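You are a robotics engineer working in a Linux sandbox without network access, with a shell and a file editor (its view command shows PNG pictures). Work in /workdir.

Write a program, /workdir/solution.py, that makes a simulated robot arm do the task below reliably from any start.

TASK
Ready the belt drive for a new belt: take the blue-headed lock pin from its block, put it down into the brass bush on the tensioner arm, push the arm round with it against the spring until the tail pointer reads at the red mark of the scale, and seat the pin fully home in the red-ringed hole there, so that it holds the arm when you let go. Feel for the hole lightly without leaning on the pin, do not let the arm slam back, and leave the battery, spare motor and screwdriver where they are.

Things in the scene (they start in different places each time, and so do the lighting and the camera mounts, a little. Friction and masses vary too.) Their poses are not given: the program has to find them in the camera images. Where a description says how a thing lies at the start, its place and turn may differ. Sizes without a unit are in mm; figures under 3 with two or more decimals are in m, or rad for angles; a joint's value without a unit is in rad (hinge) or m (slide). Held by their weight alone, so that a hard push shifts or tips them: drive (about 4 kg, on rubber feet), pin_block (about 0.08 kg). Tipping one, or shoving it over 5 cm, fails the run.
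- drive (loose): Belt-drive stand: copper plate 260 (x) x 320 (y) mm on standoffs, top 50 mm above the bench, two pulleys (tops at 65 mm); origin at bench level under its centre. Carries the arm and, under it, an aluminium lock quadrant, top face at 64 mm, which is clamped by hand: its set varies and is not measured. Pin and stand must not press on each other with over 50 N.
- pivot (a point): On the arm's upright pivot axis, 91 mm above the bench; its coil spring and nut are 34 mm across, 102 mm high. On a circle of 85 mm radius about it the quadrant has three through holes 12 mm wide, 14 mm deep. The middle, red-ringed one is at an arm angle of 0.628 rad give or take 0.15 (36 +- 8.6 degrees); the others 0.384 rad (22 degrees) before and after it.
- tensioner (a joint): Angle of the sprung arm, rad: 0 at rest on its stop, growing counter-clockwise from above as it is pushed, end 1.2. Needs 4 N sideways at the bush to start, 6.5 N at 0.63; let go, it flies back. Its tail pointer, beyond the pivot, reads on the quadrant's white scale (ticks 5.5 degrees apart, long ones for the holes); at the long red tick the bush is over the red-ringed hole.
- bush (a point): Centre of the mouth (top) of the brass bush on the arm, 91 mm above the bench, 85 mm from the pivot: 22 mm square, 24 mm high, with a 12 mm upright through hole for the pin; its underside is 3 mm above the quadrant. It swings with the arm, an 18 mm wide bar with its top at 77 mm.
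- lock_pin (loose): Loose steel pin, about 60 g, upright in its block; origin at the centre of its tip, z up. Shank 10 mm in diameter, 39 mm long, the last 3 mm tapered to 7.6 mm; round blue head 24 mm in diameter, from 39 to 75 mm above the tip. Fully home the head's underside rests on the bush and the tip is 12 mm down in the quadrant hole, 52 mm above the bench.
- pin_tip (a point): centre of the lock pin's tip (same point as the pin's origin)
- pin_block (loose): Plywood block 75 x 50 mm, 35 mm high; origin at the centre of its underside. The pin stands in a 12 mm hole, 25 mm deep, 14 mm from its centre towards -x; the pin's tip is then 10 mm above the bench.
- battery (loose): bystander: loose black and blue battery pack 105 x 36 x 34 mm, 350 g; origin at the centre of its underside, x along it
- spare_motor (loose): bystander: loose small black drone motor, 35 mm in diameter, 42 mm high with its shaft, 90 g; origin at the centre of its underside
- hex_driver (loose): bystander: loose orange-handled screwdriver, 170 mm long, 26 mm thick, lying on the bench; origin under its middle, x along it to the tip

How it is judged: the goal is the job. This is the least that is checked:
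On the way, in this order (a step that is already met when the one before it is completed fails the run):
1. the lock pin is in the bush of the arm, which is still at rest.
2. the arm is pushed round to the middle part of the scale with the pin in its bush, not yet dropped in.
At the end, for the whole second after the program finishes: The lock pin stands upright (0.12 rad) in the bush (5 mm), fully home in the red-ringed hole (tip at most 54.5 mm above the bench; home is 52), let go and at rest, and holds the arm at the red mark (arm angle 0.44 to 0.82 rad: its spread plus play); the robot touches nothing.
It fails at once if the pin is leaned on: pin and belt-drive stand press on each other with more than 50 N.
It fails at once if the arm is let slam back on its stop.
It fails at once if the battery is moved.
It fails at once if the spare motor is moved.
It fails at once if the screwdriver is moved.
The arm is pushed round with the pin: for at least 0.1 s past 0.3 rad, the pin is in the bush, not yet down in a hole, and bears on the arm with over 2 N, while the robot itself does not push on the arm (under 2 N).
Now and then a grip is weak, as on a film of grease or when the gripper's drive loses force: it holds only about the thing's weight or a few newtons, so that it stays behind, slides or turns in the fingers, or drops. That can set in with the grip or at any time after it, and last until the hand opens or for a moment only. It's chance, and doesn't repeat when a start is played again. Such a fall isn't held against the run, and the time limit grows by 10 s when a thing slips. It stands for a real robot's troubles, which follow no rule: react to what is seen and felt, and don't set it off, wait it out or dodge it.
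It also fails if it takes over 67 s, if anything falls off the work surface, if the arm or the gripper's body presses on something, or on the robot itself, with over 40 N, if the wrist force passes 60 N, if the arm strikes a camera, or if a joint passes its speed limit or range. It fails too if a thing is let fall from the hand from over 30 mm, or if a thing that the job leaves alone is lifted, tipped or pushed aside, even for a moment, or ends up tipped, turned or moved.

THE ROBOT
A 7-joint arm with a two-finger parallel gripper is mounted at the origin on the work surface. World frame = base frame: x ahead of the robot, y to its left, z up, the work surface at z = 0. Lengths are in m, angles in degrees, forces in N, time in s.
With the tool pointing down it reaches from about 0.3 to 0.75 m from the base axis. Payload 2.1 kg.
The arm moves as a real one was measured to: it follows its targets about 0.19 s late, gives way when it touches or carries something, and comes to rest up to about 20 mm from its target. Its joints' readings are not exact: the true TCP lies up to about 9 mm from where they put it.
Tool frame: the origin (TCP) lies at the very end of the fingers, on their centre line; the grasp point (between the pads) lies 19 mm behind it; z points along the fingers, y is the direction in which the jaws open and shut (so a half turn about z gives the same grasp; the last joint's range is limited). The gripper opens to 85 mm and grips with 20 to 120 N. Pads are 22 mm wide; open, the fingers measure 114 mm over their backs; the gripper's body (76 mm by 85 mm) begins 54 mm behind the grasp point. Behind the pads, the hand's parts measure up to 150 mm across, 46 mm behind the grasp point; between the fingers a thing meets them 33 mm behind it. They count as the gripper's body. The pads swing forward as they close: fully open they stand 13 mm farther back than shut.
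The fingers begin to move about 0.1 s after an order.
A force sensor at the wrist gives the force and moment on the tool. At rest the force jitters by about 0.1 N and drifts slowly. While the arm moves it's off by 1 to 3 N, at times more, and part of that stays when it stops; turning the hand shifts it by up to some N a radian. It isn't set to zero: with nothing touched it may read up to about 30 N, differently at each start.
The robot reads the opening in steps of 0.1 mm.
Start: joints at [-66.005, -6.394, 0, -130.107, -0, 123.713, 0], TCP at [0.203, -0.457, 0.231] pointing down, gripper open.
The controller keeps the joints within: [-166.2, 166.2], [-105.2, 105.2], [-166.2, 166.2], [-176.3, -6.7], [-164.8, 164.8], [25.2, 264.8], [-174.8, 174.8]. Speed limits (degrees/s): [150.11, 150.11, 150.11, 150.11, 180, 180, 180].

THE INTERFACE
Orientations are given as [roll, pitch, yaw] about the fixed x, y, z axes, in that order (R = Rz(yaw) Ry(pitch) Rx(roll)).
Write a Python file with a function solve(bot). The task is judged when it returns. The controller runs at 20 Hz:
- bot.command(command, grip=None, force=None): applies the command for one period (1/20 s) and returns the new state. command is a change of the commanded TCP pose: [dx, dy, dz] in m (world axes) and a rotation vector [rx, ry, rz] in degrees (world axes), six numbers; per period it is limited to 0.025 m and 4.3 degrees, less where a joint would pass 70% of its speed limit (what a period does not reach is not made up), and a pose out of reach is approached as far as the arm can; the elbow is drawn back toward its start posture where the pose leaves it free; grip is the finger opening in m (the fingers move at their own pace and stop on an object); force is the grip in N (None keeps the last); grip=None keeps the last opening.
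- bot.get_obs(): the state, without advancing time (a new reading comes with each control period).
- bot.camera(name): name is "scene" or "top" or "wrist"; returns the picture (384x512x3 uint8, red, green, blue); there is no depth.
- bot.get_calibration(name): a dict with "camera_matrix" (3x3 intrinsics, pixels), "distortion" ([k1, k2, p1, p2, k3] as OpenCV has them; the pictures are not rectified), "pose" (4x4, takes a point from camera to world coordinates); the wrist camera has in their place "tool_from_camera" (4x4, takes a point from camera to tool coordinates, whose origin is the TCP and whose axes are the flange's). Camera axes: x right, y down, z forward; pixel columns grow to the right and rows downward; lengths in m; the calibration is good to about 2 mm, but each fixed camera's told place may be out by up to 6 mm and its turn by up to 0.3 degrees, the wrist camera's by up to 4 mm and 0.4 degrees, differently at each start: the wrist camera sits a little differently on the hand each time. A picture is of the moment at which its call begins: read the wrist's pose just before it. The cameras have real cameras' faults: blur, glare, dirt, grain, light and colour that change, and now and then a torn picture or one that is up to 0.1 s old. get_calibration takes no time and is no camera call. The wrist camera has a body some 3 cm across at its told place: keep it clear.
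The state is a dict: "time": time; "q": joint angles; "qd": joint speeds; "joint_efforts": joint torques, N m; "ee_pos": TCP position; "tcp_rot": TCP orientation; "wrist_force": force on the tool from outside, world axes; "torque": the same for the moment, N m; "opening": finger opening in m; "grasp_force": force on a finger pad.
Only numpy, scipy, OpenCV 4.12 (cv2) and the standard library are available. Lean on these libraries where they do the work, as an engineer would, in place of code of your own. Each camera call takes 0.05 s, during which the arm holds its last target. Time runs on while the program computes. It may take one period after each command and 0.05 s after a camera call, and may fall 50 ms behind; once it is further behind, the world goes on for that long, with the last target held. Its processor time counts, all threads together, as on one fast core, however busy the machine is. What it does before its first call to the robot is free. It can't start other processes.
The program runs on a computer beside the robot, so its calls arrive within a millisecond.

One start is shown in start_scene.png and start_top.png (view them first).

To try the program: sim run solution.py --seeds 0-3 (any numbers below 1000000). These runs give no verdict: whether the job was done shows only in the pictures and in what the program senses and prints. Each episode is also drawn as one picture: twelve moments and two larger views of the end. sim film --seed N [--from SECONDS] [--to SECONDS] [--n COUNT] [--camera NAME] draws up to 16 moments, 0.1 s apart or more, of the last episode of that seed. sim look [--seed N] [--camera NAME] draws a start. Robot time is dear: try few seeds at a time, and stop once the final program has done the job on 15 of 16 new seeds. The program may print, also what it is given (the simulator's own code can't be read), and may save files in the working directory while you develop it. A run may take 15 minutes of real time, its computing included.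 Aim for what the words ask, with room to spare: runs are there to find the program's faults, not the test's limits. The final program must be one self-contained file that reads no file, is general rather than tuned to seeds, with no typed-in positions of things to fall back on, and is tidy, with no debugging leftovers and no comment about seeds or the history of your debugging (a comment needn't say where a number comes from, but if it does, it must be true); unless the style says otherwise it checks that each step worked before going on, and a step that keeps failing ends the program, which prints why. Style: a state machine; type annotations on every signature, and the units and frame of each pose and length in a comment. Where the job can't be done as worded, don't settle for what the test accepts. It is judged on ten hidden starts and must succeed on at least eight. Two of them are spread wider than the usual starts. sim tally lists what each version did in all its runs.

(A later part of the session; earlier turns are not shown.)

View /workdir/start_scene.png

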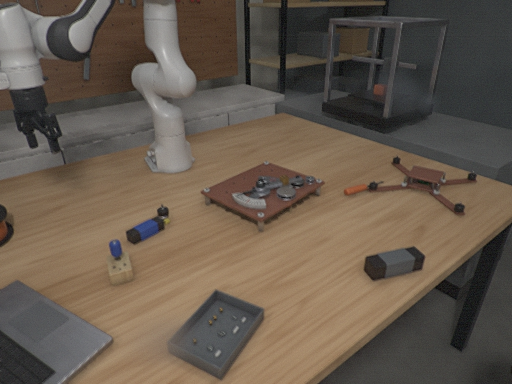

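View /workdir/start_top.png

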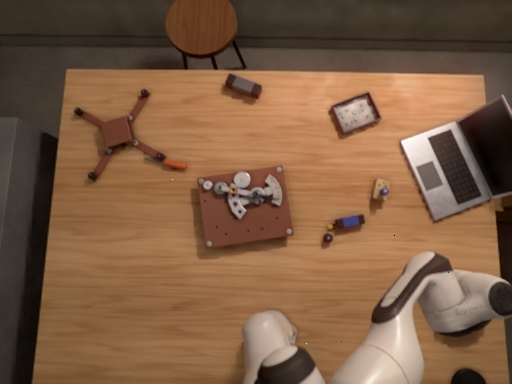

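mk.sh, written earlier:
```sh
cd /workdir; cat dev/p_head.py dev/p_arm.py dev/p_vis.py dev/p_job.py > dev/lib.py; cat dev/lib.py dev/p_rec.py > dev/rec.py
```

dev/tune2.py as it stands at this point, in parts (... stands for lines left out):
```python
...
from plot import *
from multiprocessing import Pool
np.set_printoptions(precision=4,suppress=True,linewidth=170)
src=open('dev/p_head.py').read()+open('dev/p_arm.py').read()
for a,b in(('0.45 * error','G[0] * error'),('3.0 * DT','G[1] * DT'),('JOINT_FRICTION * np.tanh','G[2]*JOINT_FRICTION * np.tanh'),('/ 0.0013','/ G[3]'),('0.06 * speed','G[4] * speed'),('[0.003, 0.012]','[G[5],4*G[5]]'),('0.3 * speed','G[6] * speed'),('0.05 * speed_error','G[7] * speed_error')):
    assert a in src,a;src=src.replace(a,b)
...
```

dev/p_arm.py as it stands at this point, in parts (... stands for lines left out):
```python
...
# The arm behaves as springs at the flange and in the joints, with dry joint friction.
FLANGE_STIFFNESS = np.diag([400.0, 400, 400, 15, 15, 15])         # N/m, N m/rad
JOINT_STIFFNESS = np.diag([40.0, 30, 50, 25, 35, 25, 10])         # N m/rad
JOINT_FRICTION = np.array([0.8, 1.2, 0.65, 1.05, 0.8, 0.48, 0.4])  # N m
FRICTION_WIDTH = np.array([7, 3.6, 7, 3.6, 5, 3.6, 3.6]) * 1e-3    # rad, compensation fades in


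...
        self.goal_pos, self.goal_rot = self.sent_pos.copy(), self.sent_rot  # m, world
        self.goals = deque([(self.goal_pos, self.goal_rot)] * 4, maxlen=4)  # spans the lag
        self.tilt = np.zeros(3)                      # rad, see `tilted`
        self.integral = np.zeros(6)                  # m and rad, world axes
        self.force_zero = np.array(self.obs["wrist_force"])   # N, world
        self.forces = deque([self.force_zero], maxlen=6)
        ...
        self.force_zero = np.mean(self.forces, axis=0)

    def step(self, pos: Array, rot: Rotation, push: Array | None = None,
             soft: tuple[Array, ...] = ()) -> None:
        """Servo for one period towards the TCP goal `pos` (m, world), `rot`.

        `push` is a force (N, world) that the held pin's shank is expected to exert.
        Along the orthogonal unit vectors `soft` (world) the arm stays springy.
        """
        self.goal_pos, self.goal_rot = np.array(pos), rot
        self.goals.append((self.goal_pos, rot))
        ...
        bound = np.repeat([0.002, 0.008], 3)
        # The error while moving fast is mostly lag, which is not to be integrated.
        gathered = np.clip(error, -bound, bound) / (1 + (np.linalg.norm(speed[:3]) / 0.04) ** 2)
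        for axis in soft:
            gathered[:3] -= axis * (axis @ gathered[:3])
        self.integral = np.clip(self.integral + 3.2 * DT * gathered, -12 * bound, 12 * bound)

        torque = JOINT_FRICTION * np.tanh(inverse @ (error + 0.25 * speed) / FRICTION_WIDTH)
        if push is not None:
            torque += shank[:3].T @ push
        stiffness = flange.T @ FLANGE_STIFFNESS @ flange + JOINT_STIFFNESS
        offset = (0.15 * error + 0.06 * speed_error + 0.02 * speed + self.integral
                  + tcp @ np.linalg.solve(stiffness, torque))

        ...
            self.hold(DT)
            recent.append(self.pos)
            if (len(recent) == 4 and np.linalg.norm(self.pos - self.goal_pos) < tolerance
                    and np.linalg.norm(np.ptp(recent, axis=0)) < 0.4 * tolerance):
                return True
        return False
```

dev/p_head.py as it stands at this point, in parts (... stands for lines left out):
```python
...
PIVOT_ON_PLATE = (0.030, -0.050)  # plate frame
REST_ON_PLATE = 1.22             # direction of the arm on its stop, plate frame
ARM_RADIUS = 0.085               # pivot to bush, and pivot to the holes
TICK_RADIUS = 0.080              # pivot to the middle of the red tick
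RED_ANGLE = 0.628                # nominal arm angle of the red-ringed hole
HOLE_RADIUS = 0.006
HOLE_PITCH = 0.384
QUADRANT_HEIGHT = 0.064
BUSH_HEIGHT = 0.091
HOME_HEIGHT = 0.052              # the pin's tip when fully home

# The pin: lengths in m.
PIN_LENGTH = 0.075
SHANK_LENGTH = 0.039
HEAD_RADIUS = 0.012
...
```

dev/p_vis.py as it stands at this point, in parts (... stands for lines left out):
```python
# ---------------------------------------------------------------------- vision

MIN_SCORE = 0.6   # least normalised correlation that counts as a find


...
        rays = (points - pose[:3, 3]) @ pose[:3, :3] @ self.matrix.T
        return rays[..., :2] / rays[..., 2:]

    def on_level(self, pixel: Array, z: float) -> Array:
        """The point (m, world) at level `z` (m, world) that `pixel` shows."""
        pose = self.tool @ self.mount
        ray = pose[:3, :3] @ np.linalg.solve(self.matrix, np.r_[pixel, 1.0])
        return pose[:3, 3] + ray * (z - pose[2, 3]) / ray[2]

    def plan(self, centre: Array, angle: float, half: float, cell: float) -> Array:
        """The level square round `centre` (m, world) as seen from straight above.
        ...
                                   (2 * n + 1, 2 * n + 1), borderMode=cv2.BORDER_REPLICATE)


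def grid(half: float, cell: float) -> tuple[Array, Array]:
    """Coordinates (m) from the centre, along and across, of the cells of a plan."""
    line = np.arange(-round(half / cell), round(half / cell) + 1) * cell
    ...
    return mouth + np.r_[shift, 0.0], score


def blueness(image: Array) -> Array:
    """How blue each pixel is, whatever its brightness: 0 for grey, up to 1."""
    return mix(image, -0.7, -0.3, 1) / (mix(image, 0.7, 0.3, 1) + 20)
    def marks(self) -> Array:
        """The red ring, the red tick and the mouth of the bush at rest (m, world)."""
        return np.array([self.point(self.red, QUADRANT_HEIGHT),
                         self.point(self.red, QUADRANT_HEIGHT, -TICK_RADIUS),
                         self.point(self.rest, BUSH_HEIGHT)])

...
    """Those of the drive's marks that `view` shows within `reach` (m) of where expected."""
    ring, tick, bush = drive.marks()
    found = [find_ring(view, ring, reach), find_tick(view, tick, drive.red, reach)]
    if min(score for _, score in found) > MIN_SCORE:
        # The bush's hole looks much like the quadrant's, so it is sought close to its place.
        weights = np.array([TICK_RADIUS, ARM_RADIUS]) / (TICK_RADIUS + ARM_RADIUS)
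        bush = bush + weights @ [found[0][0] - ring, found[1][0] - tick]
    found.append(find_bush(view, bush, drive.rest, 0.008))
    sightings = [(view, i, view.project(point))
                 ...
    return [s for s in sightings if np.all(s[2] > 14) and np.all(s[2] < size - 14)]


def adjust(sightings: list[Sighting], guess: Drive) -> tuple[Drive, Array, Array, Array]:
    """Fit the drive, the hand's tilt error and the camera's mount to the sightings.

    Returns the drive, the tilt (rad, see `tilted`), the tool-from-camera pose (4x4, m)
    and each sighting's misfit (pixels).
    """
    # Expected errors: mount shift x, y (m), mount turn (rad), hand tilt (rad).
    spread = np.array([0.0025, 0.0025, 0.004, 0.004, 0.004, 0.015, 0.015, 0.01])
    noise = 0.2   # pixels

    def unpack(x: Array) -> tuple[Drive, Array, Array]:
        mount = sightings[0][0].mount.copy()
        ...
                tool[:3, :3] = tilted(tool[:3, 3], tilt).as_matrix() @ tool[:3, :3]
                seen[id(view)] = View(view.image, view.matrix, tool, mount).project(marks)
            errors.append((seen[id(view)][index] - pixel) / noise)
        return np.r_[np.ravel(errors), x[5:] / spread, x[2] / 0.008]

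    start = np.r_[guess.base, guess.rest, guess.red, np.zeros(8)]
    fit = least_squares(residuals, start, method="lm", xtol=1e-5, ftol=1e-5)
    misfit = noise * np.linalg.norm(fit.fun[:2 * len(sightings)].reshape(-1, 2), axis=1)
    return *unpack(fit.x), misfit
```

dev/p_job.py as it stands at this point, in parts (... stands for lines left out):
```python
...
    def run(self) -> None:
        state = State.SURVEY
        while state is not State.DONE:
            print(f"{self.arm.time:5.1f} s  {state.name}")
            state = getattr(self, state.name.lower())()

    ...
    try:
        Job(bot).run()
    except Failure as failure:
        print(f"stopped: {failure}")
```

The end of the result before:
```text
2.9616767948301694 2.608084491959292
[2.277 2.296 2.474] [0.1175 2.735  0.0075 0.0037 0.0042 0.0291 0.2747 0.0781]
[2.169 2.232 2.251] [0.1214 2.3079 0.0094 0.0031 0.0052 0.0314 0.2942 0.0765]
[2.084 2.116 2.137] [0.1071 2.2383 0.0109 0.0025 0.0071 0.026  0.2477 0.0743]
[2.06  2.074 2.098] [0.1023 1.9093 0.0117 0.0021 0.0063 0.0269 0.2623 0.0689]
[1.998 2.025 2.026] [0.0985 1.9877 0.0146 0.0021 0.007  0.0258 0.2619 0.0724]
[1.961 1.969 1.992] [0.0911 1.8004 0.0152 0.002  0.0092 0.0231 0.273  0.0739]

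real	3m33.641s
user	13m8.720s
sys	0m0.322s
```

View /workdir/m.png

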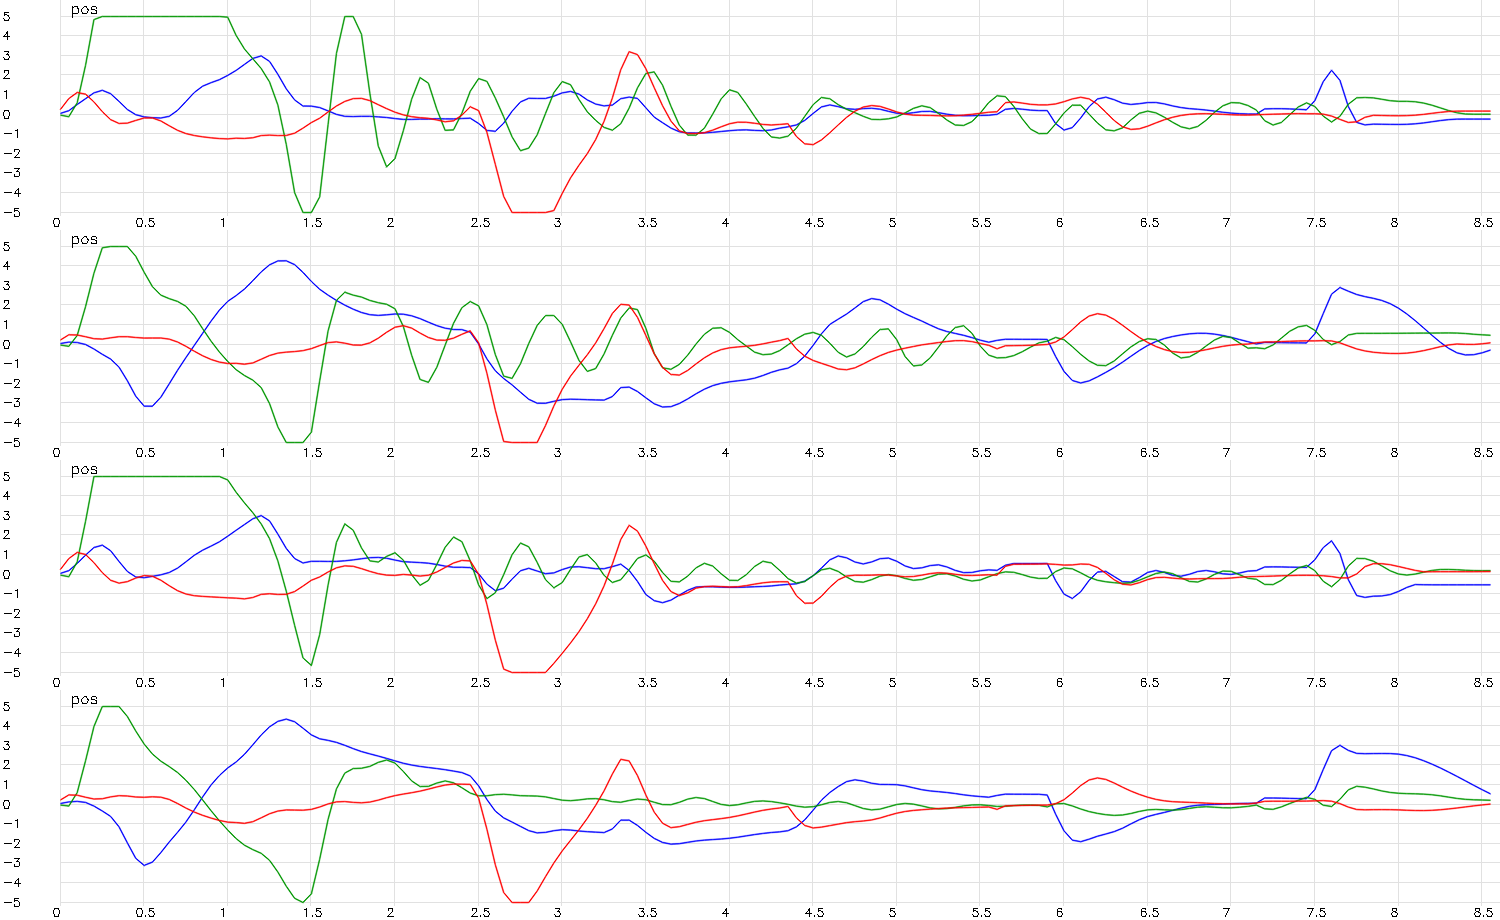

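```bash
cd /workdir; python3 - <<'E'
s=open('dev/p_arm.py').read()
for a,b in(('0.15 * error','0.1 * error'),('3.2 * DT','2.5 * DT'),('[7, 3.6, 7, 3.6, 5, 3.6, 3.6]','[13, 2.3, 13, 2.3, 7, 6, 7]'),('0.02 * speed','0.025 * speed'),('0.25 * speed','0.27 * speed'),('0.65, 1.05,','0.65, 1.1,'),
 ('self.integral = np.zeros(6)                  # m and rad, world axes','self.integral = np.r_[SAG * UP, 0, 0, 0]     # m and rad, world axes'),
 ('FRICTION_WIDTH =','SAG = 0.006                      # m, of the TCP under the hand\'s weight\nFRICTION_WIDTH ='),
 ('< 0.4 * tolerance','< 0.0005'),('range(30)','range(24)')):
    assert a in s,a;s=s.replace(a,b)
open('dev/p_arm.py','w').write(s)
s=open('dev/p_head.py').read()
s=s.replace('TICK_RADIUS = 0.080 ','TICK_RADIUS = 0.0783').replace('BUSH_HEIGHT =','SCALE_HEIGHT = 0.066\nBUSH_HEIGHT =').replace('PIN_LENGTH = 0.075','PIN_LENGTH = 0.0758              # from the tip to the top of the disc on the head')
open('dev/p_head.py','w').write(s)
s=open('dev/p_vis.py').read()
s=s.replace('QUADRANT_HEIGHT, -TICK','SCALE_HEIGHT, -TICK').replace('MIN_SCORE = 0.6 ','MIN_SCORE = 0.65')
s=s.replace('''    def on_level(self, pixel: Array, z: float) -> Array:
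        """The point (m, world) at level `z` (m, world) that `pixel` shows."""
        pose = self.tool @ self.mount
        ray = pose[:3, :3] @ np.linalg.solve(self.matrix, np.r_[pixel, 1.0])
        return pose[:3, 3] + ray * (z - pose[2, 3]) / ray[2]
''','''    @property
    def eye(self) -> Array:
        """The camera's centre (m, world)."""
        return (self.tool @ self.mount)[:3, 3]

    def at_level(self, point: Array, z: float) -> Array:
        """`point` (m, world) moved along its line of sight to the level `z` (m, world)."""
        ray = point - self.eye
        return self.eye + ray * (z - self.eye[2]) / ray[2]
''')
s=s.replace('''def grid(half''','''def triangulate(sights: list[tuple[View, Array]]) -> tuple[Array, float]:
    """Where the lines of sight through the points (m, world) meet, and by how much they miss (m)."""
    across, eyes = [], []
    for view, point in sights:
        ray = (point - view.eye) / np.linalg.norm(point - view.eye)
        across.append(np.eye(3) - np.outer(ray, ray))
        eyes.append(across[-1] @ view.eye)
    point = np.linalg.lstsq(np.vstack(across), np.hstack(eyes), rcond=None)[0]
    return point, float(np.linalg.norm(np.vstack(across) @ point - np.hstack(eyes)))


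def grid(half''')
s=s.replace('''def blueness(''','''def read_pointer(view: View, drive: Drive) -> tuple[float, float]:
    """Direction (rad, world) of the arm, read near the red mark off its dark tail, and the score."""
    cell, half, radius = 0.0005, 0.009, 0.042
    near = drive.point(drive.red, POINTER_HEIGHT, -radius)
    plan = mix(view.plan(near, drive.red, 0.025 + half, cell), 1, 0, 0)
    middle, margin = len(plan) // 2, round(half / cell)
    scores = correlate(plan[:, middle - margin:middle + margin + 1],
                       np.abs(grid(half, cell)[1]) > 0.0045)
    tail, score = peak(scores, near, drive.red, cell)
    return drive.direction(2 * drive.base - tail), score


def blueness(''')
s=s.replace('''    if min(score for _, score in found) > MIN_SCORE:
''','''    if min(score for _, score in found) > MIN_SCORE:
        if abs(np.linalg.norm(found[0][0] - found[1][0]) - ARM_RADIUS - TICK_RADIUS) > 0.012:
            return []
''')
s=s.replace('''def adjust(sightings: list[Sighting], guess: Drive) ->''','''def adjust(sightings: list[Sighting], rough: Drive) ->''')
s=s.replace('''    # Expected errors: mount shift x, y (m), mount turn (rad), hand tilt (rad).
    spread = np.array([0.0025, 0.0025, 0.004, 0.004, 0.004, 0.015, 0.015, 0.01])
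    noise = 0.2   # pixels
''','''    start = np.r_[rough.base, rough.rest, rough.red, np.zeros(8)]
    spread = np.array([0.015, 0.015, 0.008,      # m: the pivot, as the top camera has it
                       0.015, 0.15,              # rad: rest and red directions
                       0.0025, 0.0025,           # m: the mount's shift in tool x and y
                       0.004, 0.004, 0.004,      # rad: the mount's turn
                       0.025, 0.01, 0.01])       # rad: the hand's tilt
    noise = 0.2                                  # pixels
''').replace('x[5:] / spread, x[2] / 0.008]','(x - start) / spread]').replace('''    start = np.r_[guess.base, guess.rest, guess.red, np.zeros(8)]
''','')
open('dev/p_vis.py','w').write(s)
s=open('dev/p_head.py').read().replace('BUSH_HEIGHT =','POINTER_HEIGHT = 0.075\nBUSH_HEIGHT =');open('dev/p_head.py','w').write(s)
E
cat > dev/p_job.py <<'E'
# ------------------------------------------------------------ the state machine

class State(Enum):
    SURVEY = auto()          # top camera: the drive and the pin, roughly
    MEASURE_DRIVE = auto()   # wrist camera: pivot, bush and red hole; self-calibration
    LOCATE_PIN = auto()      # wrist camera: the standing pin; also the final inspection
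    GRASP = auto()
    LIFT = auto()            # out of the block
    CARRY = auto()
    INSERT = auto()          # down into the bush
    SWING = auto()           # push the arm round, the tip clear of the quadrant
    FEEL = auto()            # slide the tip lightly into the red-ringed hole
    SEAT = auto()            # press the pin home
    EASE_OFF = auto()        # give way until a hole or the stop holds the arm
    RELEASE = auto()
    DONE = auto()


MAX_VISITS = 5               # to any one state
GRIP_FORCE = 60.0            # N
OPEN_WIDTH = 0.055           # m
GRIP_DEPTH = 0.025           # m, from the top of the head down to the TCP
VIEW_CLEARANCE = 0.05        # m, from the top of the head up to the TCP
SLIP_LIMIT = 0.0025          # m, of the head in the fingers
CARRY_HEIGHT = 0.122         # m, the tip above the bench: clears the pivot's nut
SWING_HEIGHT = 0.0695        # m, the tip above the bench: in the bush, off the quadrant
MAX_SIDE_FORCE = 14.0        # N, twice the spring's


def spring_load(angle: float) -> float:
    """Sideways force (N) at the bush that holds the arm at `angle` (rad) from its stop."""
    return 4.0 + 4.0 * max(angle, 0.0)


class Job:
    """Each state is a method that does one step, checks it and returns the next state."""

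    def __init__(self, bot: Any) -> None:
        self.arm = Arm(bot)
        self.cameras = Cameras(self.arm)
        self.drive = Drive(np.zeros(3), 0.0, 0.0)
        self.places: list[Array] = []       # m, world: where the pin's cap may be, best first
        self.cap = np.zeros(3)              # m, world: top of the pin's head, as last located
        self.cap_in_tool = np.zeros(3)      # m, tool: top of the held pin's head
        self.tip_in_tool = np.zeros(3)      # m, tool: the held pin's tip
        self.held_width = 0.0               # m, the opening just after the grasp
        self.slipped = False                # the pin has moved since it was grasped
        self.felt_home = False
        # The goal of the tip while the pin is in the bush, about the pivot:
        self.direction = 0.0                # rad, world
        self.radius = ARM_RADIUS            # m
        self.height = SWING_HEIGHT          # m above the bench
        self.trouble = ""

    def run(self) -> None:
        state, visits = State.SURVEY, dict.fromkeys(State, 0)
        while state is not State.DONE:
            visits[state] += 1
            if visits[state] > MAX_VISITS:
                raise Failure(f"{state.name} tried {MAX_VISITS} times; {self.trouble}")
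            print(f"{self.arm.time:5.1f} s  {state.name}")
            state = getattr(self, state.name.lower())()
        print(f"{self.arm.time:5.1f} s  done: the pin is home and holds the arm at the red mark")

    def setback(self, why: str, state: State) -> State:
        """Report what went wrong and name the state that deals with it."""
        self.trouble = why
        print(f"{self.arm.time:5.1f} s    {why}")
        return state

    # -- the hand and the pin in it

    def hand(self, yaw: float, place: Array) -> Rotation:
        """Fingers down, as near `yaw` (rad, world) as the last joint allows at `place` (m, world)."""
        bearing = np.arctan2(place[1], place[0])
        return pointing_down(bearing + float(np.clip(yaw - bearing, -2.7, 2.7)))

    @property
    def tip(self) -> Array:
        """The held pin's tip (m, world)."""
        return self.arm.pos + self.arm.rot.apply(self.tip_in_tool)

    @property
    def tip_height(self) -> float:
        """The held pin's tip above the bench (m)."""
        return float(self.tip[2] - self.drive.base[2])

    @property
    def side_force(self) -> float:
        """Force (N) on the hand along the arc, positive away from the stop."""
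        return float(self.arm.force @ heading(self.direction + np.pi / 2))

    def tcp_for(self, tip: Array, rot: Rotation) -> Array:
        """The TCP (m, world) that puts the tip at `tip` (m, world) with the hand at `rot`."""
        return tip - rot.apply(self.tip_in_tool)

    def pin_gone(self) -> bool:
        return self.arm.opening < HEAD_RADIUS

    def fingers_gave(self) -> bool:
        return abs(self.arm.opening - self.held_width) > 0.004

    def track_pin(self) -> bool:
        """Look at the pin in the fingers and follow any slide; False if it is not there."""
        arm = self.arm
        for frames in (1, 3):
            view = self.cameras.look(frames=frames)
            to_tool = np.linalg.inv(view.tool)
            cap, score = find_cap(view, (view.tool @ np.r_[self.cap_in_tool, 1])[:3], 0.02)
            eye = view.mount[:3, 3]                          # m, tool
            ray = (to_tool @ np.r_[cap, 1])[:3] - eye        # m, tool
            # A slide along the pin's axis keeps the cap's tool x.
            shift = eye + ray * (self.cap_in_tool[0] - eye[0]) / ray[0] - self.cap_in_tool
            if score > MIN_SCORE and np.linalg.norm(shift) < SLIP_LIMIT:
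                return True
        self.slipped = True
        if score < MIN_SCORE:
            return False
        print(f"{arm.time:5.1f} s    the pin slid {1000 * shift[2]:+.0f} mm out of the fingers")
        self.cap_in_tool = self.cap_in_tool + shift
        self.tip_in_tool = self.tip_in_tool + shift
        return True

    def grip_is_sound(self) -> bool:
        return self.track_pin() and not self.slipped and not self.fingers_gave()

    def open_and_rise(self) -> None:
        """Let go where the hand is and lift it clear of the pin."""
        arm = self.arm
        arm.goal_pos, arm.grip = arm.pos, OPEN_WIDTH
        for _ in range(20):
            arm.hold(DT)
            if arm.opening > OPEN_WIDTH - 0.005:
                break
        else:
            raise Failure("the fingers do not open")
        arm.move(arm.goal_pos + (GRIP_DEPTH + VIEW_CLEARANCE) * UP, arm.goal_rot, 0.15)

    def sink(self, press: float, speed: float) -> float:
        """This period's descent (m), at up to `speed` (m/s), to press down with `press` (N)."""
        return DT * float(np.clip(0.004 * (press - self.arm.force[2]), -speed, speed))

    def start_leading(self) -> None:
        """Take the tip's present place as the goal that `lead` serves."""
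        self.direction, self.height = self.drive.direction(self.tip), self.tip_height
        self.radius = float(np.hypot(*(self.tip - self.drive.base)[:2]))

    def lead(self, load: float, press: float | None = None) -> None:
        """One period with the pin in the bush, against a spring `load` (N).

        The hand turns with the arm so that a pad, not friction, takes the load, and it
        yields along the arm. With `press` (N) the tip sinks until it meets that force.
        """
        arm = self.arm
        outward = float(arm.force @ heading(self.direction))
        self.radius += DT * 0.001 * (outward - np.clip(outward, -1.0, 1.0))
        if press is not None:
            self.height = max(self.height - self.sink(press, 0.014), self.tip_height - 0.016)
        goal = self.drive.point(self.direction, self.height, self.radius)
        rot = self.hand(self.direction, goal)
        arm.step(self.tcp_for(goal, rot), rot, push=load * heading(self.direction + np.pi / 2),
                 springy=press is not None)

    def press_until_still(self, load: float, press: float, lowest: float) -> bool:
        """Sink until something bears `press` (N); False if nothing does above `lowest` (m height)."""
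        recent: deque[float] = deque(maxlen=5)
        for _ in range(80):
            self.lead(load, press)
            recent.append(self.tip_height)
            if self.tip_height < lowest:
                break
            if len(recent) == 5 and np.ptp(recent) < 0.0003 and self.arm.force[2] > 0.8 * press:
                return True
        return False

    # -- the states

    def survey(self) -> State:
        top = self.cameras.look("top")
        centre, yaw, score = find_plate(top)
        if score < 0.5:
            return self.setback("the top camera does not show the drive", State.SURVEY)
        base = at_z(centre, 0.0) + Rotation.from_rotvec(yaw * UP).apply([*PIVOT_ON_PLATE, 0.0])
        self.drive = Drive(base, yaw + REST_ON_PLATE, yaw + REST_ON_PLATE + RED_ANGLE)
        self.places = [at_z(spot, BLOCK_TIP_HEIGHT + PIN_LENGTH) for spot in blue_spots(top, 3)]
        return State.MEASURE_DRIVE

    def measure_drive(self) -> State:
        """Views from two yaws and two heights separate the mount's error from the hand's tilt."""
        arm, drive = self.arm, self.drive
        sightings: list[Sighting] = []
        # Turn from the arm's direction (rad), and the TCP's radius and height (m).
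        for turn, radius, height in ((-1.2, 0.04, 0.21), (0.0, ARM_RADIUS, 0.23),
                                     (0.0, ARM_RADIUS - 0.01, 0.14)):
            place = drive.point(drive.rest + turn, height, radius)
            arm.move(place, self.hand(drive.rest + turn, place), 0.4)
            arm.settle(0.01)
            reach = 0.014 if len(sightings) >= 3 else 0.04
            sightings += sight_marks(self.cameras.look(), drive, reach)
            if len(sightings) >= 2:
                drive, tilt, mount, misfit = adjust(sightings, self.drive)
        while len(sightings) > 5 and misfit.max() > 1.0:
            del sightings[int(np.argmax(misfit))]
            drive, tilt, mount, misfit = adjust(sightings, self.drive)
        if (len(sightings) < 5 or misfit.max() > 1.0 or not {0, 1} <= {s[1] for s in sightings}
                or abs(drive.red - drive.rest - RED_ANGLE) > 0.3):
            return self.setback("the drive's marks were not seen well", State.MEASURE_DRIVE)
        print('DBG', drive, tilt, (mount - self.cameras.mount)[:3, 3], misfit)
        self.drive, arm.tilt, self.cameras.mount = drive, tilt, mount
        return State.LOCATE_PIN

    def locate_pin(self) -> State:
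        arm, drive = self.arm, self.drive
        cap = self.places[0]
        on_arm = np.hypot(*(cap - drive.base)[:2]) < ARM_RADIUS + 0.015
        yaw = drive.direction(cap) if on_arm else drive.rest
        rot, sights = self.hand(yaw, cap), []
        arm.grip = OPEN_WIDTH
        for aside, reach in ((0.045, 0.04 if on_arm else 0.07), (0.0, 0.02)):
            arm.move(cap + VIEW_CLEARANCE * UP + rot.apply([0, aside, 0]), rot, 0.4)
            arm.settle(0.005)
            view = self.cameras.look()
            cap, score = find_cap(view, cap, reach)
            if score < MIN_SCORE:
                self.places = self.places[1:] + self.places[:1]
                return self.setback("no standing pin here", State.LOCATE_PIN)
            sights.append((view, cap))
        cap, miss = triangulate(sights)
        if miss > 0.003:
            return self.setback("the two views of the pin disagree", State.LOCATE_PIN)

        # The pin normally stands at one of a few known heights, which beat the measured one.
        height = cap[2] - PIN_LENGTH - drive.base[2]
        print('DBG height', height, miss, score)
        level = min((BLOCK_TIP_HEIGHT, HOME_HEIGHT, QUADRANT_HEIGHT), key=lambda h: abs(h - height))
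        if abs(level - height) < (0.005 if on_arm else 0.012):
            height = level
        self.cap = view.at_level(sights[-1][1], drive.base[2] + height + PIN_LENGTH)
        self.places = [self.cap]
        if self.felt_home and height == HOME_HEIGHT:
            pointer, score = read_pointer(view, drive)
            print('DBG pointer', pointer - drive.red, score, drive.direction(self.cap) - drive.red)
            if max(abs(pointer - drive.red), abs(drive.direction(self.cap) - drive.red)) < HOLE_PITCH / 3:
                return State.DONE
        return State.GRASP

    def grasp(self) -> State:
        arm, drive = self.arm, self.drive
        self.felt_home = self.slipped = False
        arm.tare()
        if not arm.move(self.cap - GRIP_DEPTH * UP, arm.goal_rot, 0.1, lambda: arm.force[2] > 8):
            self.open_and_rise()
            return self.setback("the fingers met something on the way down", State.LOCATE_PIN)
        arm.settle(0.0015)
        arm.tare()
        arm.grip, arm.grip_force = 0.0, GRIP_FORCE
        arm.hold(0.6)
        cap, score = find_cap(self.cameras.look(), self.cap, 0.012)
        if abs(arm.opening - 2 * HEAD_RADIUS) > 0.005 or score < MIN_SCORE:
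            self.open_and_rise()
            return self.setback("the fingers did not close on the head", State.LOCATE_PIN)
        self.held_width = arm.opening
        self.cap_in_tool = arm.rot.inv().apply(cap - arm.pos)
        self.tip_in_tool = arm.rot.inv().apply(cap - PIN_LENGTH * UP - arm.pos)
        print('DBG', self.cap_in_tool, score, arm.opening)
        self.start_leading()
        if abs(self.radius - ARM_RADIUS) > 0.01 or self.height < HOME_HEIGHT - 0.01:
            return State.LIFT
        in_red_hole = (abs(self.direction - drive.red) < HOLE_PITCH / 3
                       and self.height < QUADRANT_HEIGHT - 0.003)
        return State.SEAT if in_red_hole else State.SWING

    def lift(self) -> State:
        arm = self.arm
        start = arm.goal_pos
        arm.move(start + 0.018 * UP, arm.goal_rot, 0.06)    # the tip is still in its hole
        arm.hold(0.1)
        if not self.grip_is_sound():
            arm.move(start, arm.goal_rot, 0.05, lambda: arm.force[2] > 3)
            self.open_and_rise()
            return self.setback("the pin did not come with the fingers", State.LOCATE_PIN)
        tip = at_z(self.tip, self.drive.base[2] + CARRY_HEIGHT)
        arm.move(self.tcp_for(tip, arm.goal_rot), arm.goal_rot, 0.2, self.pin_gone)
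        return State.CARRY

    def carry(self) -> State:
        arm, drive = self.arm, self.drive
        rot = self.hand(drive.rest, drive.point(drive.rest, 0.0))
        for height, speed in ((CARRY_HEIGHT, 0.3), (BUSH_HEIGHT + 0.007, 0.08)):
            if not self.pin_gone():
                arm.move(self.tcp_for(drive.point(drive.rest, height), rot), rot, speed, self.pin_gone)
            if self.pin_gone() or not self.track_pin():
                raise Failure("dropped")
        return State.INSERT

    def insert(self) -> State:
        arm, drive, rot = self.arm, self.drive, self.arm.goal_rot
        mouth = drive.point(drive.rest, BUSH_HEIGHT)
        goal = mouth + 0.007 * UP           # m, world: the tip's goal
        arm.move(self.tcp_for(goal, rot), rot, 0.08)
        arm.settle()
        arm.tare()
        # If the tip lands on the rim, it slides out along a spiral until it drops in.
        turn, pitch = 0.0, 0.0028 / (2 * np.pi)             # rad, m/rad
        recent: deque[float] = deque(maxlen=4)
        for _ in range(200):
            recent.append(self.tip_height)
            if self.tip_height < BUSH_HEIGHT - 0.005:
                if not self.track_pin():
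                    raise Failure("dropped")
                if self.tip_height < BUSH_HEIGHT - 0.004:
                    break
                goal[2] = self.tip[2]
            touching = arm.force[2] > 1.5
            if touching and np.ptp(recent) < 0.0005:
                turn += DT * 0.010 / max(pitch * turn, 0.0015)
            goal = at_z(mouth + pitch * turn * heading(turn), goal[2] - self.sink(3.0, 0.014))
            arm.step(self.tcp_for(goal, rot), rot, springy=touching)
            if pitch * turn > 0.0075:
                break
        if self.tip_height > BUSH_HEIGHT - 0.004:
            arm.move(arm.pos + 0.02 * UP, rot, 0.08)
            return self.setback("the pin did not find the bush", State.CARRY)

        print('DBG spiral', pitch * turn)
        self.start_leading()
        for _ in range(60):
            self.height = max(self.height - self.sink(6.0, 0.02), SWING_HEIGHT)
            self.lead(0.0)
            if self.tip_height < SWING_HEIGHT + 0.0015:
                break
        else:
            return self.setback("the pin sticks in the bush", State.EASE_OFF)
        if not self.grip_is_sound():
            return self.setback("the grip is weak", State.EASE_OFF)
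        return State.SWING

    def swing(self) -> State:
        drive = self.drive
        start, end = self.direction, drive.red - 0.006 / ARM_RADIUS
        from_height = self.height
        # Take up the spring, then bring the tip to its height: it may have stood in a hole.
        for u in np.linspace(0, 1, 6):
            self.lead(u * spring_load(start - drive.rest))
        for self.height in np.linspace(from_height, SWING_HEIGHT,
                                       2 + int(abs(SWING_HEIGHT - from_height) / (0.015 * DT))):
            self.lead(spring_load(start - drive.rest))
        if from_height < SWING_HEIGHT - 0.003 and not self.grip_is_sound():
            return self.setback("the pin did not rise with the fingers", State.EASE_OFF)

        count = 10 + int(abs(end - start) * ARM_RADIUS / (0.025 * DT))
        for u in np.arange(1, count + 1) / count:
            self.direction = start + (end - start) * u * u * (3 - 2 * u)
            self.lead(spring_load(self.direction - drive.rest))
            if abs(self.side_force) > MAX_SIDE_FORCE or self.fingers_gave():
                return self.setback("the pin caught or the fingers gave way", State.EASE_OFF)
        if not self.grip_is_sound():
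            return self.setback("the grip is weak", State.EASE_OFF)
        if self.side_force > -2.5:
            return self.setback("the arm does not bear on the pin", State.EASE_OFF)
        return State.FEEL

    def feel(self) -> State:
        drive = self.drive
        load, press = spring_load(drive.red - drive.rest), 4.5
        if not self.press_until_still(load, press, QUADRANT_HEIGHT - 0.005):
            if self.tip_height < QUADRANT_HEIGHT - 0.005:
                return State.SEAT
            return self.setback("the tip did not reach the quadrant", State.EASE_OFF)
        top = self.tip_height
        print('DBG top', top)
        # Slide across the hole's place and back; the stops are m along the arc from it.
        for stop, press in ((0.007, 4.5), (-0.008, 6.0), (0.011, 7.5)):
            end = drive.red + stop / ARM_RADIUS
            count = 2 + int(abs(end - self.direction) * ARM_RADIUS / (0.007 * DT))
            for self.direction in np.linspace(self.direction, end, count):
                self.lead(load, press)
                if self.tip_height < min(top, QUADRANT_HEIGHT + 0.002) - 0.002:
                    if abs(top - QUADRANT_HEIGHT) < 0.004:      # the touch gauges the tip
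                        self.tip_in_tool[2] += top - QUADRANT_HEIGHT
                        self.height -= top - QUADRANT_HEIGHT
                    self.direction = drive.direction(self.tip)
                    print('DBG hole', (self.direction - drive.red) * ARM_RADIUS, self.radius)
                    return State.SEAT
                if abs(self.side_force) > MAX_SIDE_FORCE or self.fingers_gave():
                    return self.setback("the pin caught or the fingers gave way", State.EASE_OFF)
        return self.setback("the tip did not find the hole", State.EASE_OFF)

    def seat(self) -> State:
        drive = self.drive
        stopped = self.press_until_still(spring_load(drive.red - drive.rest), 10.0, HOME_HEIGHT - 0.005)
        print('DBG home', self.tip_height)
        if not self.grip_is_sound():
            return self.setback("the grip is weak", State.EASE_OFF)
        if not stopped or self.tip_height > HOME_HEIGHT + 0.0015:
            return self.setback("the pin did not go fully home", State.EASE_OFF)
        self.felt_home = True
        return State.EASE_OFF

    def ease_off(self) -> State:
        """Follow the spring back until it no longer bears on the hand; only then let go."""
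        drive = self.drive
        press = 4.0 if self.tip_height < QUADRANT_HEIGHT - 0.003 else None
        if press is None:
            self.height = self.tip_height
        self.direction = start = drive.direction(self.tip)
        load, relieved = -self.side_force, 0
        while relieved < 2 and self.direction > drive.rest - 0.012 / ARM_RADIUS:
            margin = min(start - self.direction, self.direction - drive.rest) * ARM_RADIUS
            self.direction -= DT * (0.008 if margin < 0.006 else 0.025) / ARM_RADIUS
            load += 0.3 * (-self.side_force - load)
            self.lead(float(np.clip(load, 0.0, spring_load(self.direction - drive.rest))), press)
            relieved = relieved + 1 if self.side_force > 0.5 else 0
        print('DBG eased', (drive.direction(self.tip) - start) * ARM_RADIUS)
        if (start - drive.direction(self.tip)) * ARM_RADIUS > 0.008:
            self.felt_home = False
        return State.RELEASE

    def release(self) -> State:
        self.places = [self.tip + PIN_LENGTH * UP]
        self.open_and_rise()
        return State.LOCATE_PIN


def solve(bot: Any) -> None:
    try:
        Job(bot).run()
    except Failure as failure:
        print(f"stopped: {failure}")
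E
python3 - <<'E'
s=open('/workdir/dev/p_arm.py').read()
s=s.replace('soft: tuple[Array, ...] = ()','springy: bool = False').replace('''        Along the orthogonal unit vectors `soft` (world) the arm stays springy.
''','''        With `springy` the arm gives way vertically instead of insisting on the goal.
''').replace('''        for axis in soft:
            gathered[:3] -= axis * (axis @ gathered[:3])
''','''        if springy:
            gathered[2] = 0.0
''')
open('/workdir/dev/p_arm.py','w').write(s)
E
cat > dev/run.sh <<'E'
cd /workdir; sim run ${2:-dev/rec.py} --seeds $1 | sed 's/np.float64//g' > data/last.txt; cat data/last.txt >> data/all.txt
awk '/^ +[0-9.]+ s  [A-Z_]+$/{printf "%s@%s ",$3,$1;next} /drawn|printed/{next} {sub(/^ +/,"");print}' data/last.txt | sed 's/(forces smoothed.*limit)//'
E
sh dev/mk.sh; sh dev/run.sh 6-11
```

```text
seed 6: ran (35.53 s, 0.23 s of it while the program computed)
peaks : {'wrist_N': 10.36, 'joint_speed': 0.32}
SURVEY@0.0 MEASURE_DRIVE@0.1 DBG Drive(base=array([0.6493, 0.001 , 0.0024]), rest=(1.1432119090748287), red=(1.7886116231658908)) [ 0.0218  0.0064 -0.0015] [-0.0017  0.0005  0.    ] [0.1597 0.1929 0.1188 0.1472 0.0457 0.3619 0.553  0.2687 0.3637]
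LOCATE_PIN@8.3 DBG height 0.012183684015710801 0.0006022345721833304 0.9464224576950073
GRASP@12.3 DBG [ 0.0004 -0.0012 -0.0249] 0.8723805546760559 0.02204
LIFT@14.7 CARRY@16.1 INSERT@19.1 DBG spiral 0.0
SWING@22.4 FEEL@25.3 DBG top 0.0635642892324561
DBG hole 0.002246096183491764 0.08510041360286172
SEAT@27.7 DBG home 0.05193964840474806
EASE_OFF@29.2 DBG eased -0.0030116160177405993
RELEASE@30.1 LOCATE_PIN@31.2 DBG height 0.054412690576237134 0.0003817118167293875 0.9538987874984741
DBG pointer -0.014599701479531824 0.9009182453155518 -0.045102394915834676
34.2 s  done: the pin is home and holds the arm at the red mark
saved data/r_7f4e4.pkl
seed 7: ran (62.67 s, 0.22 s of it while the program computed)
peaks : {'wrist_N': 10.17, 'joint_speed': 0.32}
SURVEY@0.0 MEASURE_DRIVE@0.1 DBG Drive(base=array([ 0.4874,  0.1253, -0.0002]), rest=(1.05171340069334), red=(1.6986705584438981)) [0.021  0.0046 0.0001] [-0.0016 -0.0011  0.    ] [0.2129 0.2248 0.0606 0.1229 0.0522 0.3163 0.4313 0.2348 0.263 ]
LOCATE_PIN@7.4 DBG height 0.013125273641061723 0.0004282805733510998 0.9375369548797607
GRASP@12.1 DBG [ 0.0009 -0.0006 -0.0253] 0.9097731113433838 0.022272
LIFT@14.4 CARRY@15.8 INSERT@19.3 DBG spiral 0.0
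SWING@22.4 FEEL@25.2 DBG top 0.06262536974219148
DBG hole 0.0013484296077129966 0.08578805401296992
SEAT@27.6 DBG home 0.052053783261693035
EASE_OFF@28.9 DBG eased -0.0013482552019532035
RELEASE@29.5 LOCATE_PIN@30.6 DBG height 0.05465912489525411 0.0005379882726730947 0.9655962586402893
DBG pointer -0.40677226337204275 0.7833787202835083 -0.04574142375405832
GRASP@33.4 DBG [-0.0002 -0.0003 -0.0249] 0.9383179545402527 0.022272
SEAT@35.9 DBG home 0.05142713417289138
EASE_OFF@36.6 DBG eased -0.0007338590492365694
RELEASE@37.0 LOCATE_PIN@38.0 DBG height 0.05507841859257283 0.0005272228228384111 0.9706827402114868
DBG pointer -0.4080684489424746 0.7466310262680054 -0.05513270454464103
GRASP@40.9 DBG [-0.0002 -0.0001 -0.0252] 0.9389592409133911 0.02378
SEAT@43.4 DBG home 0.05018014264411275
EASE_OFF@44.1 DBG eased -0.0006924947784903246
RELEASE@44.5 LOCATE_PIN@45.5 DBG height 0.055163011579677665 0.0005424659587726887 0.9596750736236572
DBG pointer -0.40707975643464667 0.7635640501976013 -0.04730852616829018
GRASP@48.5 DBG [-0.0001 -0.0004 -0.0251] 0.9386386275291443 0.023664
SEAT@51.0 DBG home 0.04686407123915202
51.7 s    the pin slid -5 mm out of the fingers
51.7 s    the grip is weak
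EASE_OFF@51.7 DBG eased -0.001657302181802114
RELEASE@52.5 LOCATE_PIN@53.5 DBG height 0.054618554628118224 0.0006054795225556841 0.9080196022987366
GRASP@56.7 DBG [-0.0005 -0.0003 -0.0247] 0.929429292678833 0.022156
SEAT@59.1 DBG home 0.05152806503961978
EASE_OFF@59.9 DBG eased -0.0007556784719626997
RELEASE@60.2 stopped: LOCATE_PIN tried 5 times; the grip is weak
saved data/r_42bea.pkl
seed 8: ran (60.13 s, 0.38 s of it while the program computed)
peaks : {'wrist_N': 12.06, 'joint_speed': 0.3}
SURVEY@0.0 MEASURE_DRIVE@0.1 DBG Drive(base=array([ 0.4532,  0.0681, -0.0005]), rest=(1.3836403276240543), red=(1.9208778863067484)) [ 0.0209 -0.0008 -0.0075] [-0.0031 -0.0007  0.    ] [0.3122 0.2822 0.1893 0.1268 0.1296 0.2639 0.5187 0.3463 0.4847]
LOCATE_PIN@7.3 DBG height 0.013368848457579286 0.00018736759156551307 0.9685283899307251
GRASP@11.9 DBG [ 0.001   0.0003 -0.0251] 0.8980833888053894 0.022272
LIFT@14.3 CARRY@15.8 INSERT@19.2 DBG spiral 0.0
SWING@22.2 FEEL@24.7 DBG top 0.06323430141154111
DBG hole 0.00045841711755817644 0.08631758278959224
SEAT@26.6 DBG home 0.051964850040152596
EASE_OFF@27.8 DBG eased -0.0009823908571950414
RELEASE@28.2 LOCATE_PIN@29.3 DBG height 0.05454628994412752 0.0002085276144496431 0.9407292008399963
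DBG pointer 0.4325826809485518 0.8297762274742126 -0.05438144500297115
GRASP@32.3 DBG [ 0.0005  0.0008 -0.0243] 0.8944863080978394 0.022272
SEAT@34.8 DBG home 0.051519322855077494
EASE_OFF@35.4 DBG eased -0.0006584198979057709
RELEASE@35.6 LOCATE_PIN@36.7 DBG height 0.0548940674369874 0.00016159713090036174 0.9459279179573059
DBG pointer 0.4327254350000471 0.8311073780059814 -0.07812590237875927
GRASP@39.6 DBG [ 0.0004  0.0011 -0.0243] 0.8926841616630554 0.022504
SEAT@42.4 DBG home 0.05147057952268954
EASE_OFF@42.9 DBG eased -0.0009034754321780914
RELEASE@43.3 LOCATE_PIN@44.4 DBG height 0.055062207383406385 0.00014455368440963003 0.9464804530143738
DBG pointer 0.43213054485502145 0.8331892490386963 -0.09943753744703354
GRASP@47.3 DBG [-0.      0.0011 -0.0241] 0.8998773694038391 0.022504
SEAT@49.7 DBG home 0.05146989581837173
EASE_OFF@50.1 DBG eased -0.000669907958481537
RELEASE@50.4 LOCATE_PIN@51.5 DBG height 0.055450855837921274 0.00021499292706652663 0.9494113326072693
DBG pointer 0.4305091348799053 0.8330276608467102 -0.0962122747227867
GRASP@54.4 DBG [ 0.0006  0.0011 -0.0241] 0.8956566452980042 0.022504
SEAT@56.9 DBG home 0.05147591678321746
EASE_OFF@57.3 DBG eased -0.0006678857437689145
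RELEASE@57.6 stopped: LOCATE_PIN tried 5 times; 
saved data/r_67577.pkl
seed 9: ran (42.4 s, 0.3 s of it while the program computed)
peaks : {'wrist_N': 11.09, 'joint_speed': 0.32}
SURVEY@0.0 MEASURE_DRIVE@0.1 DBG Drive(base=array([ 0.6679, -0.0597,  0.001 ]), rest=(1.3853265960379482), red=(2.138503628934098)) [ 0.0277  0.004  -0.004 ] [-0.0011  0.0015  0.    ] [0.1162 0.2632 0.1539 0.0668 0.1005 0.1903 0.1729 0.2907 0.2588]
LOCATE_PIN@8.7 DBG height 0.011355731976085826 0.0006243223905523439 0.9513229131698608
GRASP@12.9 DBG [ 0.0005 -0.0003 -0.0248] 0.8827670812606812 0.02378
LIFT@15.4 CARRY@16.8 19.1 s    the pin slid +3 mm out of the fingers
INSERT@19.6 DBG spiral 0.0
22.5 s    the grip is weak
EASE_OFF@22.5 DBG eased -0.0021157826538897263
RELEASE@22.8 LOCATE_PIN@23.9 DBG height 0.06659442007018296 0.0001321265635519004 0.957701563835144
GRASP@26.5 DBG [ 0.0006 -0.0004 -0.0252] 0.8114361763000488 0.022156
SWING@29.0 FEEL@32.7 DBG top 0.06285218312311178
DBG hole 0.0013413753631568582 0.08575518950744782
SEAT@35.0 DBG home 0.05191662968721878
EASE_OFF@36.4 DBG eased -0.003035129029054744
RELEASE@37.4 LOCATE_PIN@38.5 DBG height 0.05388595473809001 0.00031368301030676595 0.9360494613647461
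DBG pointer -0.014098293743317836 0.8674001097679138 -0.04940497628736518
41.0 s  done: the pin is home and holds the arm at the red mark
saved data/r_f4646.pkl
seed 10: ran (68.8 s, 0.35 s of it while the program computed)
peaks : {'wrist_N': 10.4, 'joint_speed': 0.34}
SURVEY@0.0 MEASURE_DRIVE@0.1 DBG Drive(base=array([ 0.6101, -0.0636, -0.0026]), rest=(1.0043073381465668), red=(1.5790348348322247)) [ 0.0256  0.0028 -0.0099] [-0.0037 -0.0026  0.    ] [0.1803 0.2175 0.0555 0.1171 0.0525 0.2432 0.4501 0.2337 0.3038]
LOCATE_PIN@8.6 DBG height 0.011916468112067053 0.0002691856879085592 0.9650608897209167
GRASP@12.4 DBG [ 0.0013 -0.0007 -0.025 ] 0.8983279466629028 0.0232
LIFT@14.9 CARRY@16.4 INSERT@18.9 DBG spiral 0.0
SWING@22.1 FEEL@24.8 SEAT@27.1 DBG home 0.05743584035888847
27.9 s    the pin slid -7 mm out of the fingers
27.9 s    the grip is weak
EASE_OFF@27.9 DBG eased -0.028400367884166812
RELEASE@29.9 LOCATE_PIN@31.1 DBG height 0.06605774645659852 8.393124078216831e-05 0.9648070931434631
GRASP@33.6 DBG [ 0.0009 -0.0007 -0.025 ] 0.9179456233978271 0.022388
SWING@36.0 FEEL@39.0 DBG top 0.0628049914728658
DBG hole 0.0016725959919611112 0.08561048027585783
SEAT@41.5 DBG home 0.05186161963082066
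EASE_OFF@43.0 DBG eased -0.0020220515027262655
RELEASE@43.7 LOCATE_PIN@44.8 DBG height 0.05404967081065936 0.00011378351986918509 0.9603212475776672
DBG pointer 0.4213544232382258 0.7824360728263855 -0.046359434769763785
GRASP@47.3 DBG [ 0.0001 -0.0005 -0.0253] 0.932590901851654 0.022388
SEAT@49.7 DBG home 0.04640903353853119
50.5 s    the pin slid -6 mm out of the fingers
50.5 s    the grip is weak
EASE_OFF@50.5 DBG eased -0.0011950804413831918
RELEASE@51.1 LOCATE_PIN@52.2 DBG height 0.05391811760988687 0.00015689487844024544 0.9183050394058228
GRASP@55.6 DBG [ 0.0002 -0.0005 -0.025 ] 0.940107524394989 0.022388
SEAT@58.2 DBG home 0.05121011000616745
EASE_OFF@59.0 DBG eased -0.0007128481393489007
RELEASE@59.4 LOCATE_PIN@60.5 DBG height 0.05416383200272453 0.00014512546344500472 0.963996171951294
DBG pointer 0.41995731165333194 0.7808824181556702 -0.052408526051365145
GRASP@63.0 DBG [ 0.0003 -0.0004 -0.0253] 0.935491681098938 0.022388
SEAT@65.4 DBG home 0.05119741886497038
EASE_OFF@66.2 DBG eased -0.000642821595471439
RELEASE@66.3 stopped: LOCATE_PIN tried 5 times; the grip is weak
saved data/r_aa24b.pkl
seed 11: ran (62.69 s, 0.34 s of it while the program computed)
peaks : {'wrist_N': 10.41, 'joint_speed': 0.32}
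SURVEY@0.0 MEASURE_DRIVE@0.1 DBG Drive(base=array([ 0.6043,  0.0103, -0.0018]), rest=(0.936307046640956), red=(1.5966744693172024)) [ 0.0204  0.0022 -0.0011] [-0.0044  0.0013  0.    ] [0.2385 0.2571 0.2488 0.1368 0.0717 0.2575 0.516  0.3161 0.3867]
LOCATE_PIN@8.8 DBG height 0.011611945452456689 0.0004318316715289857 0.9728578925132751
GRASP@12.9 DBG [ 0.0008  0.0001 -0.0249] 0.9182707071304321 0.022272
LIFT@15.4 CARRY@16.9 INSERT@19.8 DBG spiral 0.0
SWING@23.2 FEEL@26.1 DBG top 0.06396249539544704
DBG hole 0.0019207186845994985 0.08528246848820678
SEAT@28.5 DBG home 0.05185980362410957
EASE_OFF@29.9 DBG eased -0.0031230043810465437
RELEASE@30.9 LOCATE_PIN@32.0 DBG height 0.05457033136394492 0.0003456712572014468 0.9656164646148682
DBG pointer 0.4311358951716613 0.8397889733314514 -0.054783670024524334
GRASP@34.7 DBG [ 0.0007  0.0004 -0.0252] 0.9267599582672119 0.022388
SEAT@37.1 DBG home 0.051141632706706366
EASE_OFF@37.8 DBG eased -0.0006460372836913209
RELEASE@38.0 LOCATE_PIN@39.1 DBG height 0.054575148713664916 0.0003098352763139829 0.9656549096107483
DBG pointer 0.42804770975010764 0.8635082840919495 -0.06401377189930457
GRASP@42.1 DBG [ 0.0011  0.0004 -0.0252] 0.9321671724319458 0.022388
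SEAT@44.5 DBG home 0.05114514313648362
EASE_OFF@45.1 DBG eased -0.0007256773944457296
RELEASE@45.4 LOCATE_PIN@46.5 DBG height 0.054784107601698655 0.00041319971367311675 0.9715351462364197
DBG pointer 0.4264879192297595 0.8702470064163208 -0.07004661532953049
GRASP@49.5 DBG [ 0.0003 -0.0004 -0.0252] 0.927905261516571 0.024708
SEAT@51.9 DBG home 0.046949460136302135
52.6 s    the pin slid -5 mm out of the fingers
52.6 s    the grip is weak
EASE_OFF@52.6 DBG eased -0.0026581005007464188
RELEASE@53.3 LOCATE_PIN@54.4 DBG height 0.05454705815095092 0.00033615775504900445 0.9198976755142212
GRASP@57.0 DBG [ 0.0005  0.0003 -0.0249] 0.926355242729187 0.022388
SEAT@59.3 DBG home 0.051196917965153195
EASE_OFF@60.0 DBG eased -0.0006405859505870027
RELEASE@60.2 stopped: LOCATE_PIN tried 5 times; the grip is weak
saved data/r_e9ce5.pkl
6 run
```

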